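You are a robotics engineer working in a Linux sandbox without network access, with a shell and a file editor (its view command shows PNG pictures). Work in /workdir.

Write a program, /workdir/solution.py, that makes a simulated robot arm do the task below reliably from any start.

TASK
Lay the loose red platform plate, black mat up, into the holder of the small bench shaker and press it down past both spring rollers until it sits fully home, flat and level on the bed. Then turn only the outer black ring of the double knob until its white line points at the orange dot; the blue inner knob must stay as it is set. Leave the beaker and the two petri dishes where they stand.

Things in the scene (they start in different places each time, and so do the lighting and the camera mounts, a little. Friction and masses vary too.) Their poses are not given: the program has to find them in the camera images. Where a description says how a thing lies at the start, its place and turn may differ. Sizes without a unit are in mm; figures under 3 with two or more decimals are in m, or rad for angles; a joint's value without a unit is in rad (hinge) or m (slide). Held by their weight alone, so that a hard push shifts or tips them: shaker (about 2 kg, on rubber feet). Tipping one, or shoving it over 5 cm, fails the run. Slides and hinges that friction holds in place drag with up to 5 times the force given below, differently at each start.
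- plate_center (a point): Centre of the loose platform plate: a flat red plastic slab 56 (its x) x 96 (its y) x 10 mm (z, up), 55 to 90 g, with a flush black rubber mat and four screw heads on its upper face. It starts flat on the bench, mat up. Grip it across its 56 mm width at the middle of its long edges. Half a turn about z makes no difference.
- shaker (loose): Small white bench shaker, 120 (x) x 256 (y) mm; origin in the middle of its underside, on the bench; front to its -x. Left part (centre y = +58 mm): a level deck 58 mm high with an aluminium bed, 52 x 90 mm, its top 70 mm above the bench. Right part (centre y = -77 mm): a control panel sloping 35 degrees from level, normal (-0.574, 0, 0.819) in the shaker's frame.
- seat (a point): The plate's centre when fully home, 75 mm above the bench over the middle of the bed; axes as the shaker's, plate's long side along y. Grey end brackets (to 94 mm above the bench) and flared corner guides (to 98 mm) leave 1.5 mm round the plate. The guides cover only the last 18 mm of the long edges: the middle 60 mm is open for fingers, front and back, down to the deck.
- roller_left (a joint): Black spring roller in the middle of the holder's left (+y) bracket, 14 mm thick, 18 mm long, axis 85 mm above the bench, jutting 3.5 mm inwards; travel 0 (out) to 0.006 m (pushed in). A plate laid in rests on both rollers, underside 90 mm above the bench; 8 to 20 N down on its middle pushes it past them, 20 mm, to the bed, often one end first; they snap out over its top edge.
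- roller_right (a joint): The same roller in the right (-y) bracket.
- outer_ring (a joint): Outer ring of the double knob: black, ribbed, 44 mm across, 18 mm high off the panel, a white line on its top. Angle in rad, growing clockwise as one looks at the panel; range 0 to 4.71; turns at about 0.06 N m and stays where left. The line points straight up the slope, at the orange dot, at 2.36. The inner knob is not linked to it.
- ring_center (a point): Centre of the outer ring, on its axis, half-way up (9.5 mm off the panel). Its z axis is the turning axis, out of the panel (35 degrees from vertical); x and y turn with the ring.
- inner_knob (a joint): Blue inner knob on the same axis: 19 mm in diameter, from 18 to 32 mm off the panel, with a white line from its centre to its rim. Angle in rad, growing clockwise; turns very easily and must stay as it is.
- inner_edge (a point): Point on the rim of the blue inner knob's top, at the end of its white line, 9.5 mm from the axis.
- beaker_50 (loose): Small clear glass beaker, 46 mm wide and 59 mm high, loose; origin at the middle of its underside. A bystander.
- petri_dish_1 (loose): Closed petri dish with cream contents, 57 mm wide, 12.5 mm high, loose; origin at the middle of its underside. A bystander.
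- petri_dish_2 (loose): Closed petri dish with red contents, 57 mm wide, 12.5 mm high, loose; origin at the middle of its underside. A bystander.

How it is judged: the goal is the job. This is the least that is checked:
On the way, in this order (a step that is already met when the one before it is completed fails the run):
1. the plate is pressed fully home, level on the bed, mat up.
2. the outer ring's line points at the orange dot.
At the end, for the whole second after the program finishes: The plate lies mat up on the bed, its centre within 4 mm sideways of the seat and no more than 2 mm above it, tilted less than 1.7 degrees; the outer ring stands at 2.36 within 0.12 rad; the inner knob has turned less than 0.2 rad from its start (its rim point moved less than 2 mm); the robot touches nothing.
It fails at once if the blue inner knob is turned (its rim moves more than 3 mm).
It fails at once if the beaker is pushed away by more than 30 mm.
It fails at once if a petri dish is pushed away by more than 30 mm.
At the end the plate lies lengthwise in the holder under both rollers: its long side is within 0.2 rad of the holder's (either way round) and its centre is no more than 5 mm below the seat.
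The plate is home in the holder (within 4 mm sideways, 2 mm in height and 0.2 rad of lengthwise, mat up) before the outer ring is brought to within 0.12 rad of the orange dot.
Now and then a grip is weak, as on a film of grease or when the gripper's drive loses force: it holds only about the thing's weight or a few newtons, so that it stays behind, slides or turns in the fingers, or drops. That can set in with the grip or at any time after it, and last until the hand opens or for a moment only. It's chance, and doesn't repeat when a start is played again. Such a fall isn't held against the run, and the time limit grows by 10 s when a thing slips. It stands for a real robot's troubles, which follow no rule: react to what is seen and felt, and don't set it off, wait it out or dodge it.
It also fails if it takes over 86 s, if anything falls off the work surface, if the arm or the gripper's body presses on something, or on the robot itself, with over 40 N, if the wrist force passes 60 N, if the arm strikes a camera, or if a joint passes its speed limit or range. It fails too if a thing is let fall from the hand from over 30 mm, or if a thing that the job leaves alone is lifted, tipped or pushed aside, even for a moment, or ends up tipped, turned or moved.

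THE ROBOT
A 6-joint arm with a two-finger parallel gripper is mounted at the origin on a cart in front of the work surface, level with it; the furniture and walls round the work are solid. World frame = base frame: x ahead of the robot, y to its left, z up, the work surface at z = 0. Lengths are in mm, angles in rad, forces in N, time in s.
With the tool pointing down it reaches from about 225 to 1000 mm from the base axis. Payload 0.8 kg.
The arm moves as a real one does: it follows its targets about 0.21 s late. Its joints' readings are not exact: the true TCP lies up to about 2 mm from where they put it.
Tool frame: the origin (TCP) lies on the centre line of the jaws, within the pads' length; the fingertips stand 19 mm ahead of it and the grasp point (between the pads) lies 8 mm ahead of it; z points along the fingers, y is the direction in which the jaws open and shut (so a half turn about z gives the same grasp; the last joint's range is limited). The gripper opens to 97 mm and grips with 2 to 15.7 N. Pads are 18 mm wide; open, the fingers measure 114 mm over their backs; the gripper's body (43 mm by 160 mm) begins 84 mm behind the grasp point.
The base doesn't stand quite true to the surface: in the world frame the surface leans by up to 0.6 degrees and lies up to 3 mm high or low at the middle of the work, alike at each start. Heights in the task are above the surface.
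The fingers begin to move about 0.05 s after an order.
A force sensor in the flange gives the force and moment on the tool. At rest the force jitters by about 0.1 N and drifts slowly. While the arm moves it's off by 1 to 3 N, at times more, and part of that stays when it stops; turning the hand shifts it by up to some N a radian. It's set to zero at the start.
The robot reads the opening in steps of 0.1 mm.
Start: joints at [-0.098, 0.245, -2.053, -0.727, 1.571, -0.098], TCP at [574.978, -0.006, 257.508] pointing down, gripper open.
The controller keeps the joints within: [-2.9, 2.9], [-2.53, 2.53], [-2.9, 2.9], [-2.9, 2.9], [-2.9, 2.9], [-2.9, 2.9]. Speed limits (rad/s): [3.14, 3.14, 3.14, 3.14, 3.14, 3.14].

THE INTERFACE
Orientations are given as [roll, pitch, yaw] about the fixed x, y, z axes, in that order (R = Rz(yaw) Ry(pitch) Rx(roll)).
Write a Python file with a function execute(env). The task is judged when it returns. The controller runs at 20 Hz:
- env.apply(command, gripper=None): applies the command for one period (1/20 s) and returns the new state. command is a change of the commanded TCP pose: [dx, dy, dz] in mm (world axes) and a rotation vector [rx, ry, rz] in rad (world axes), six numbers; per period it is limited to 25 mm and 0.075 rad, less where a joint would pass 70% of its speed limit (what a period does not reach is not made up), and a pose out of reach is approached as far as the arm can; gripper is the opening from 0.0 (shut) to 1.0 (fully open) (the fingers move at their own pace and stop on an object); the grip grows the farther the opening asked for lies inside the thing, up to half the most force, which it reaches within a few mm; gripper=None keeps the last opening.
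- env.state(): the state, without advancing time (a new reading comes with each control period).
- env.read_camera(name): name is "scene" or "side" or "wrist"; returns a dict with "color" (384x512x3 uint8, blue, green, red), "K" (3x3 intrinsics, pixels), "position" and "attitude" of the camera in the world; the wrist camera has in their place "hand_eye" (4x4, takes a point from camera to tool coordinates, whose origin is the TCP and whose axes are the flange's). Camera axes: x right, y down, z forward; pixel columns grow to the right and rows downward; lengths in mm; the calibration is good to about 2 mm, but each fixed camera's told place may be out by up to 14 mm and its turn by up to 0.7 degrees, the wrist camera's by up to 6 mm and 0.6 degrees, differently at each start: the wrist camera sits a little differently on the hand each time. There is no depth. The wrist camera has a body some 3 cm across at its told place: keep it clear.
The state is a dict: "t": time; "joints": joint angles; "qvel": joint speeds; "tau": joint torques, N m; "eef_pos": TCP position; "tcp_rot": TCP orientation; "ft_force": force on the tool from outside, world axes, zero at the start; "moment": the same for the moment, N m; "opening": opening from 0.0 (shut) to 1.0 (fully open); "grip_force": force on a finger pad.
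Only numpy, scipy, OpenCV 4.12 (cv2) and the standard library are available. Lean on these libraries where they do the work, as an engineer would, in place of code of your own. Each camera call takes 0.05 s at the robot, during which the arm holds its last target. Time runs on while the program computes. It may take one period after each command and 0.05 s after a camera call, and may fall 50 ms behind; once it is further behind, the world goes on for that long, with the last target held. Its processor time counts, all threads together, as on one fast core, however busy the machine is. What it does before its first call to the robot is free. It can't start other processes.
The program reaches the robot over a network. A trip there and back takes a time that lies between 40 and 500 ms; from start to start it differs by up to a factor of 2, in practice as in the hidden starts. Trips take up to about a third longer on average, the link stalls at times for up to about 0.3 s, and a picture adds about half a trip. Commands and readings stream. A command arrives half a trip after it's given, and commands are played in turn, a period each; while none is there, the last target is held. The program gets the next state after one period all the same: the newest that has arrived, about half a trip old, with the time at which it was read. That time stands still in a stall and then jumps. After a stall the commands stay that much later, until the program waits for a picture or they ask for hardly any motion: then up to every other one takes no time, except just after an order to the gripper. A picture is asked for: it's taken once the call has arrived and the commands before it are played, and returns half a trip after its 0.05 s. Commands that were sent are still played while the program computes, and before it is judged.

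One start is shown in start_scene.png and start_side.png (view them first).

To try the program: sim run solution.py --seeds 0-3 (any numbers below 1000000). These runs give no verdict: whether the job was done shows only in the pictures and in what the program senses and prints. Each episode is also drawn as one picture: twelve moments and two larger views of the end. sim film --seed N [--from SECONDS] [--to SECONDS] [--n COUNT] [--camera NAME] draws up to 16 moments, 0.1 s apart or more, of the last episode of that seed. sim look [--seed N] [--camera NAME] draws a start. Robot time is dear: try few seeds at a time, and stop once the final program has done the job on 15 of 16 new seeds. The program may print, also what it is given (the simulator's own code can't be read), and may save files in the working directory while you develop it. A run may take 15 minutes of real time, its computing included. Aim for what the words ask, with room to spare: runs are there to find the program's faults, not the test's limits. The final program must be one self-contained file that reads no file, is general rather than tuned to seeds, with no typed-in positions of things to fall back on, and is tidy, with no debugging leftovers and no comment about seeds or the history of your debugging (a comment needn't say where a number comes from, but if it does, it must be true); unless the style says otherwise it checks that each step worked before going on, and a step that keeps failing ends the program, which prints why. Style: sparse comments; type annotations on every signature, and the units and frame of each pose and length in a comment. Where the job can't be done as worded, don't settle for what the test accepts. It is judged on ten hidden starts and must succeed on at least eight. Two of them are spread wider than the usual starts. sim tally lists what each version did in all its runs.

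View /workdir/start_scene.png

View /workdir/start_side.png

```bash
cd /workdir; ls -la; sim --help; sim run --help; sim look --help; sim film --help; nproc; python3 -V
```

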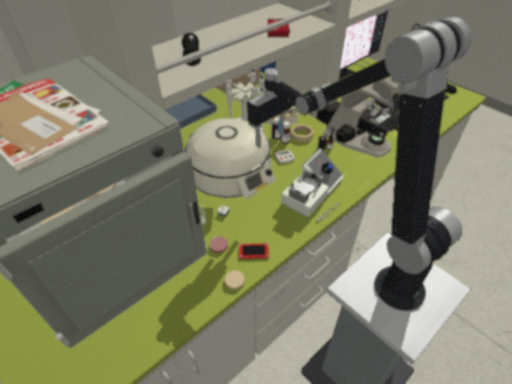

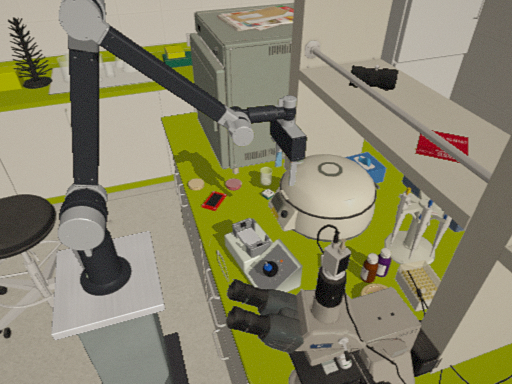

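```text
total 652
drwxr-xr-x  3 agent agent   4096 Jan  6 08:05 .
drwxr-xr-x 23 root  root    4096 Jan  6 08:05 ..
drwxr-xr-x  2 agent agent   4096 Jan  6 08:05 pics
-rw-r--r--  1 agent agent 299540 Jan  1  1970 start_scene.png
-rw-r--r--  1 agent agent 349693 Jan  1  1970 start_side.png
usage: sim [-h] {run,look,film,tally} ...

positional arguments:
  {run,look,film,tally}

options:
  -h, --help            show this help message and exit
usage: sim run [-h] [--seeds SEEDS] [--film] program

positional arguments:
  program

options:
  -h, --help     show this help message and exit
  --seeds SEEDS
  --film
usage: sim look [-h] [--seed SEED] [--camera CAMERA]

options:
  -h, --help       show this help message and exit
  --seed SEED
  --camera CAMERA
usage: sim film [-h] [--seed SEED] [--from START] [--to STOP] [--n N]
                [--camera CAMERA]

options:
  -h, --help       show this help message and exit
  --seed SEED
  --from START
  --to STOP
  --n N
  --camera CAMERA
4
Python 3.13.15
```

```bash
cd /workdir; sim look --seed 0 --camera wrist; sim look --seed 1; sim look --seed 2 --camera side; ls pics; python3 -c "import numpy, scipy, cv2; print(numpy.__version__, scipy.__version__, cv2.__version__)"; pip list 2>/dev/null
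```

```text
picture: /workdir/pics/look_1.png
picture: /workdir/pics/look_2.png
picture: /workdir/pics/look_3.png
look_1.png
look_2.png
look_3.png
2.3.5 1.16.1 4.12.0
```

View /workdir/pics/look_1.png

View /workdir/pics/look_2.png

View /workdir/pics/look_3.png

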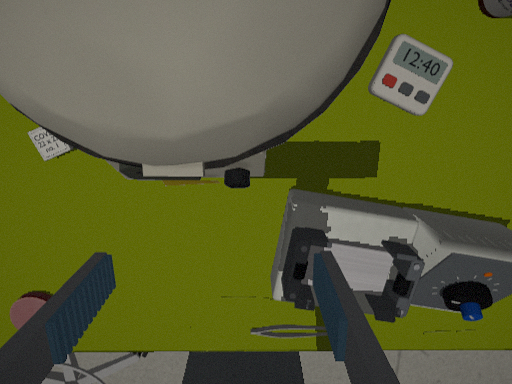

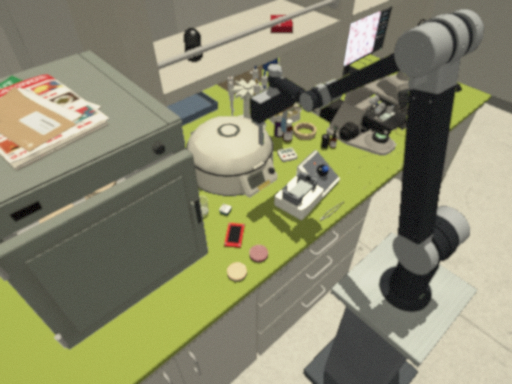

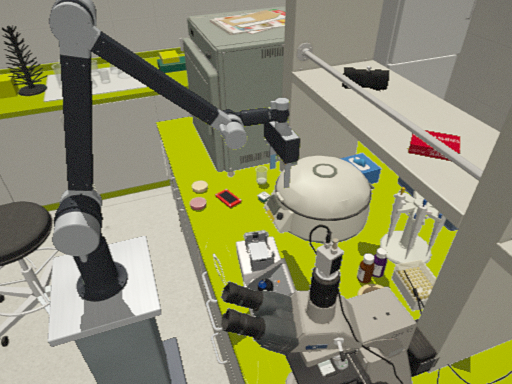

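```bash
mkdir -p /workdir/dev /workdir/data; cd /workdir; cat > dev/p0.py <<'E'
import numpy as np, cv2, pickle, time, os
from scipy.spatial.transform import Rotation as R
def execute(env):
    np.set_printoptions(precision=3,suppress=True)
    s=env.state(); print(s)
    out=[]
    for n in ("scene","side","wrist"):
        c=env.read_camera(n); print(n,{k:v for k,v in c.items() if k!='color'}, env.state()['t'])
        out.append((n,c,env.state()))
    for d in ([-130,0,20],[0,150,0],[0,-250,0]):
        for i in range(25):
            s=env.apply(list(np.array(d)/25)+[0,0,0]); 
            if d[0]: print(s['t'],s['eef_pos'],s['ft_force'])
        for i in range(15):
            s=env.apply([0]*6)
            if d[0]: print(s['t'],s['eef_pos'],s['ft_force'])
        c=env.read_camera('wrist'); out.append(('wrist',c,env.state()))
    k=len([f for f in os.listdir('data') if f.startswith('p0')])
    pickle.dump(out,open(f'data/p0_{k}_{os.getpid()}.pkl','wb'))
E
sim run dev/p0.py --seeds 0; ls data pics
```

```text
seed 0: ran (9.09 s)
  peaks (forces smoothed over 0.04 s; joint_speed as a share of its limit): {'wrist_N': 0.69, 'joint_speed': 0.14}
  printed:
    {'t': 0.0, 'joints': array([-0.098,  0.246, -2.053, -0.726,  1.571, -0.098]), 'qvel': array([ 0.   , -0.   , -0.001, -0.002, -0.001,  0.   ]), 'tau': array([ -0.084, -18.391,  10.078,  -1.5  ,  -0.004,   0.003]), 'eef_pos': array([574.522,   0.041, 256.745]), 'tcp_rot': array([-3.141,  0.002,  0.   ]), 'ft_force': array([0., 0., 0.]), 'moment': array([-0.   , -0.001,  0.001]), 'grip_force': 0.0, 'opening': 0.9995443247721624}
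    scene {'K': array([[377.258,   0.   , 256.813],
           [  0.   , 377.258, 195.086],
           [  0.   ,   0.   ,   1.   ]]), 'position': array([-147.166,  687.102, 1004.125]), 'attitude': array([-2.388,  0.022, -2.361])} 0.2083
    side {'K': array([[388.243,   0.   , 250.119],
           [  0.   , 388.243, 197.556],
           [  0.   ,   0.   ,   1.   ]]), 'position': array([ 167.716, -878.334,  895.268]), 'attitude': array([-2.244,  0.031, -0.35 ])} 0.525
    wrist {'K': array([[347.513,   0.   , 255.634],
           [  0.   , 347.513, 192.941],
           [  0.   ,   0.   ,   1.   ]]), 'hand_eye': array([[   0.001,   -0.954,   -0.3  ,   81.294],
           [   1.   ,    0.001,   -0.   ,   22.765],
           [   0.   ,   -0.3  ,    0.954, -134.383],
           [   0.   ,    0.   ,    0.   ,    1.   ]])} 0.8167
    0.8667 [574.522   0.045 256.742] [ 0.011 -0.06  -0.228]
    0.9167 [574.518   0.044 256.742] [0.113 0.139 0.069]
    0.9667 [574.519   0.048 256.744] [-0.061 -0.275  0.065]
    1.0167 [574.517   0.043 256.735] [-0.124 -0.219 -0.176]
    1.0667 [574.518   0.046 256.741] [0.025 0.039 0.036]
    1.1083 [574.487   0.043 257.046] [ 0.214  0.171 -0.878]
    1.1667 [574.088   0.083 258.966] [ 0.535  0.066 -0.305]
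    1.2167 [571.64    0.325 260.279] [ 1.385  0.371 -0.753]
    1.2667 [567.499   0.734 260.969] [0.116 0.225 0.001]
    1.3167 [562.395   1.221 261.335] [-0.946  0.734 -0.893]
    1.3667 [557.023   1.352 261.741] [-0.303  1.787 -0.914]
    1.4167 [551.65    1.274 262.283] [-0.395  0.589 -1.071]
    1.4667 [546.329   1.102 262.923] [ 0.184  0.161 -0.347]
    1.5167 [541.046   0.893 263.604] [ 0.276  0.881 -0.175]
    1.5667 [535.777   0.68  264.302] [-0.783  0.328 -0.38 ]
    1.6083 [531.4     0.518 264.893] [ 0.295  1.147 -0.048]
    1.6667 [525.279   0.329 265.721] [ 0.372  0.345 -0.528]
    1.7167 [520.071   0.205 266.473] [ 0.535  1.15  -0.58 ]
    1.7667 [514.906   0.101 267.256] [ 0.003  1.226 -1.269]
    1.8167 [509.782   0.025 268.079] [ 0.179  0.22  -0.878]
    1.8667 [504.702  -0.038 268.948] [ 0.354  0.392 -0.459]
    1.9083 [500.496  -0.085 269.7  ] [ 0.491 -0.249 -0.407]
    1.9583 [495.437  -0.116 270.605] [ 0.83  -0.227 -0.348]
    2.0167 [489.198  -0.113 271.399] [-0.281  0.298 -0.203]
    2.0667 [483.892  -0.104 272.103] [ 0.011 -0.537 -1.032]
    2.1167 [478.608  -0.097 272.83 ] [-0.653  0.064  0.104]
    2.1667 [473.346  -0.09  273.576] [-0.294  0.397 -0.727]
    2.2167 [468.104  -0.086 274.347] [-1.298 -0.322 -0.339]
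    2.2667 [462.865  -0.073 275.118] [-0.521  0.487  0.354]
    2.3167 [457.735  -0.062 275.898] [-0.265  0.879  0.637]
    2.3667 [453.412  -0.024 276.633] [-0.886 -0.007 -1.099]
    2.4167 [450.344  -0.003 277.224] [-0.3    0.284 -0.501]
    2.4667 [448.379  -0.007 277.576] [-0.062  0.503 -0.159]
    2.5167 [447.176  -0.017 277.706] [-0.067 -0.147 -0.574]
    2.5667 [446.436  -0.033 277.676] [ 0.343 -0.074 -0.137]
    2.6167 [445.965  -0.042 277.57 ] [ 0.397  0.171 -0.385]
    2.6667 [445.658  -0.044 277.469] [ 0.306  0.18  -0.389]
    2.7167 [445.457  -0.04  277.395] [ 0.28   0.54  -0.638]
    2.7667 [445.322  -0.03  277.358] [ 0.438  0.443 -0.627]
    2.8083 [445.238  -0.032 277.346] [ 0.246  0.153 -0.387]
seed 0 drawn, picture: /workdir/pics/film_1_0.png
1 run
data:
p0_0_919.pkl

pics:
film_1_0.png
look_1.png
look_2.png
look_3.png
```

```bash
cd /workdir; cat > dev/v0.py <<'E'
import pickle,cv2,numpy as np,sys
o=pickle.load(open(sys.argv[1],'rb'))
ims=[cv2.resize(c['color'],None,fx=1.6,fy=1.6,interpolation=cv2.INTER_CUBIC) for n,c,s in o if n=='wrist']
for n,c,s in o: print(n,s['eef_pos'],s['tcp_rot'])
cv2.imwrite('pics/v.png',np.vstack([np.hstack(ims[:2]),np.hstack(ims[2:4])]))
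E
python3 dev/v0.py data/p0_0*
```

View /workdir/pics/v.png

View /workdir/pics/film_1_0.png

```text
scene [5.74516139e+02 4.04884292e-02 2.56736473e+02] [-3.14137998e+00  2.04551749e-03 -4.07884158e-06]
side [5.74519494e+02 4.16385465e-02 2.56746423e+02] [-3.14138813e+00  2.02374901e-03 -5.46071827e-07]
wrist [5.74517251e+02 4.00857455e-02 2.56737010e+02] [-3.14138274e+00  2.03777487e-03 -8.54071335e-07]
wrist [ 4.45024425e+02 -8.69948891e-03  2.77467132e+02] [-3.14157688e+00  8.33972800e-05  7.41019235e-06]
wrist [444.96071567 149.9023174  277.48868045] [ 3.14157441e+00  1.09271910e-04 -2.01742775e-04]
wrist [445.00933611 -99.90424706 277.54394679] [ 3.14151397e+00 -2.27454618e-04  1.48171137e-04]
```

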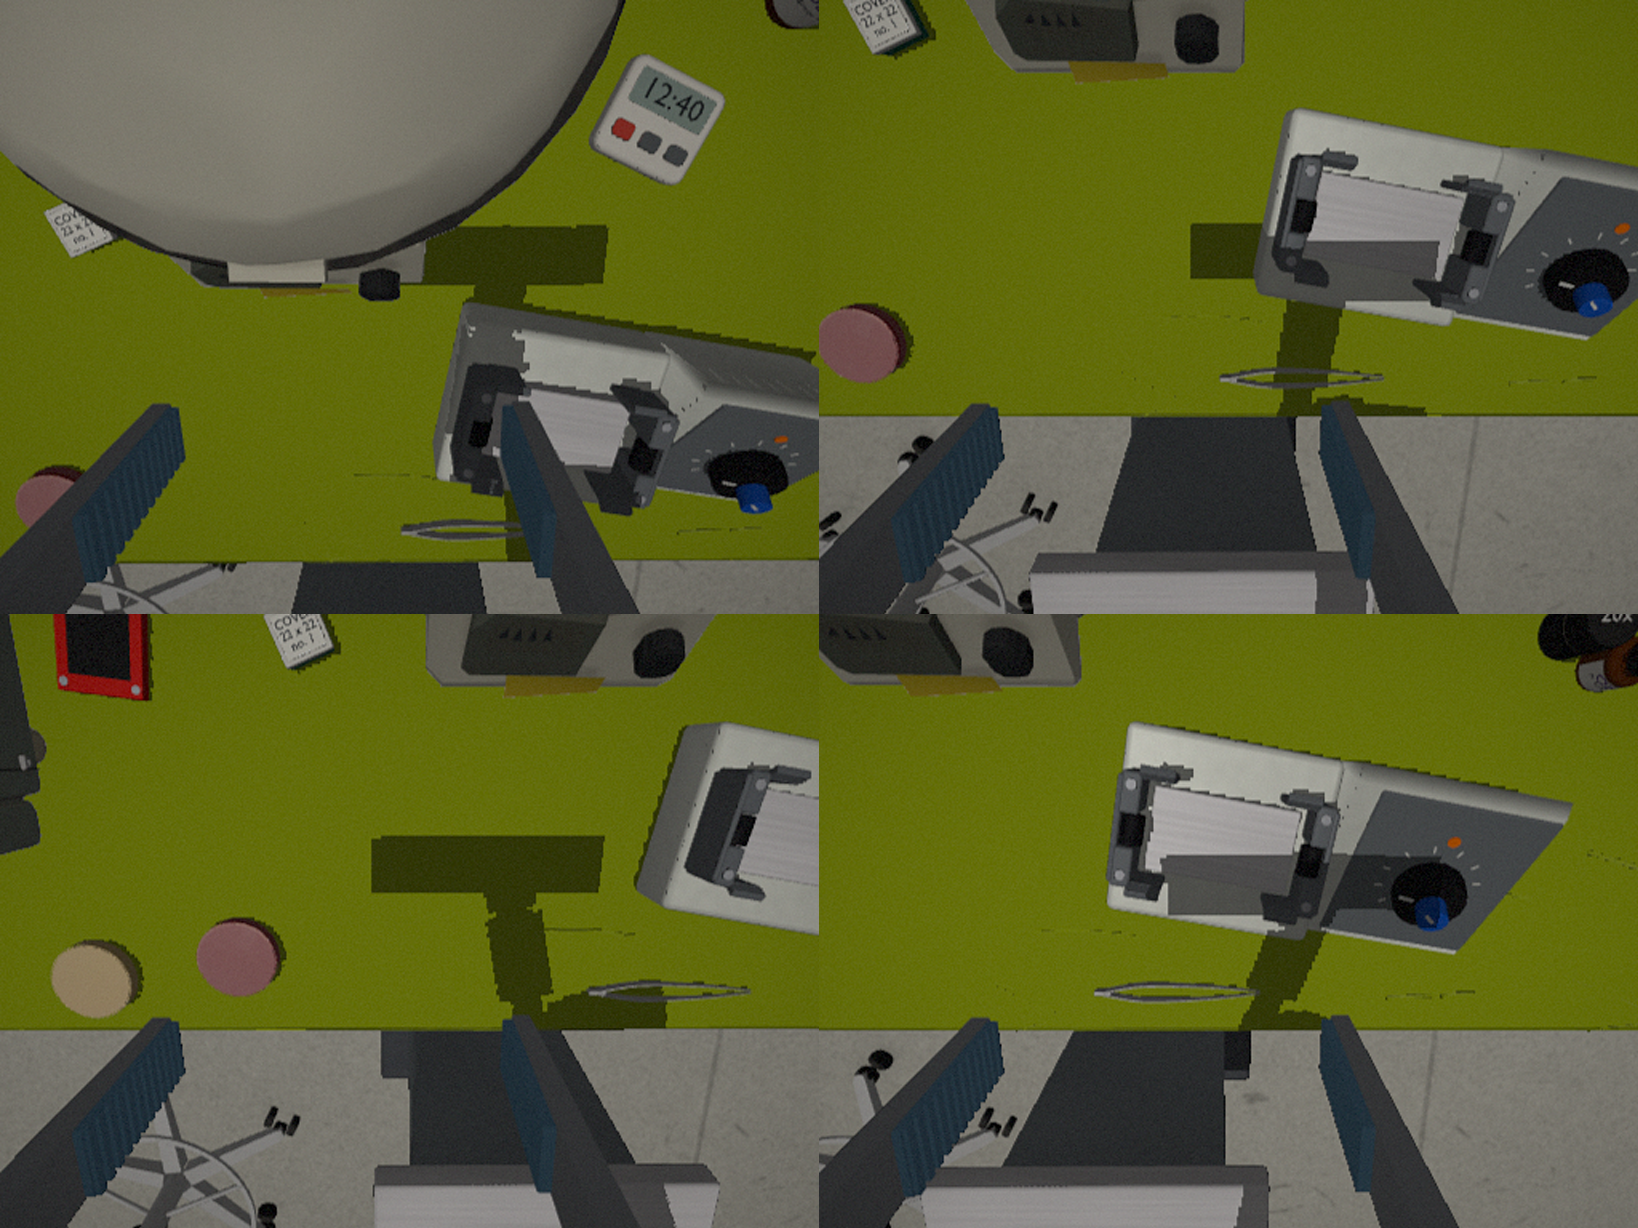

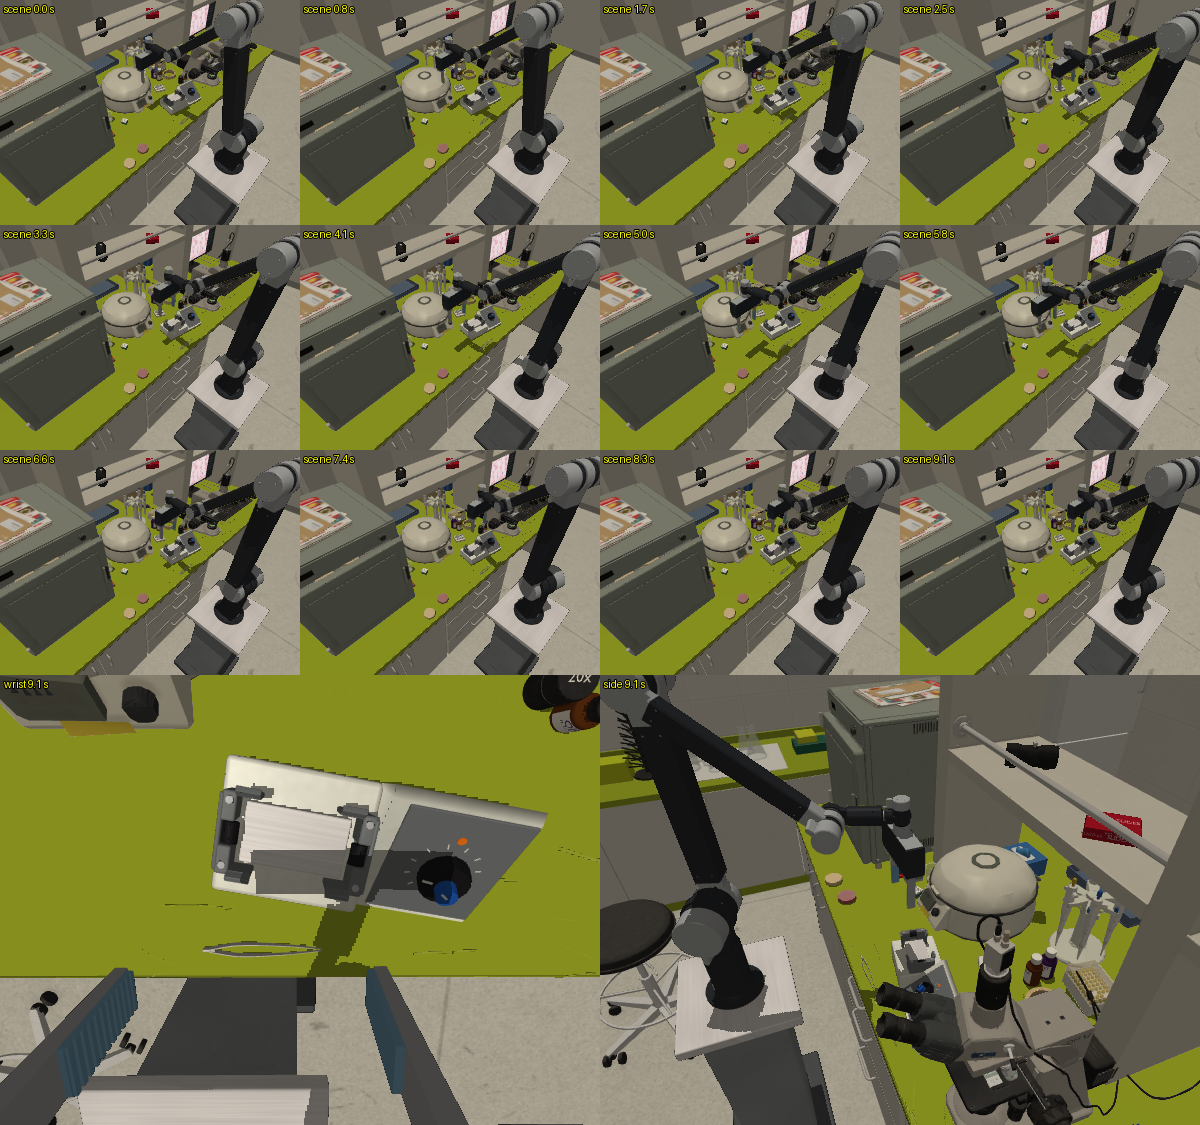

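```bash
cd /workdir; for s in $(seq 0 19); do for c in side scene; do f=$(sim look --seed $s --camera $c | awk '{print $2}'); cp $f data/look_${c}_$s.png; done; done
python3 - <<'E'
import cv2,numpy as np
for c,(x0,y0,x1,y1) in (('side',(150,130,350,330)),('scene',(170,120,370,320))):
    ims=[cv2.resize(cv2.imread(f'data/look_{c}_{s}.png')[y0:y1,x0:x1],None,fx=1.9,fy=1.9,interpolation=cv2.INTER_CUBIC) for s in range(20)]
    cv2.imwrite(f'pics/all_{c}.png',np.vstack([np.hstack(ims[i:i+5]) for i in range(0,20,5)]))
E
```

View /workdir/pics/all_side.png

View /workdir/pics/all_scene.png

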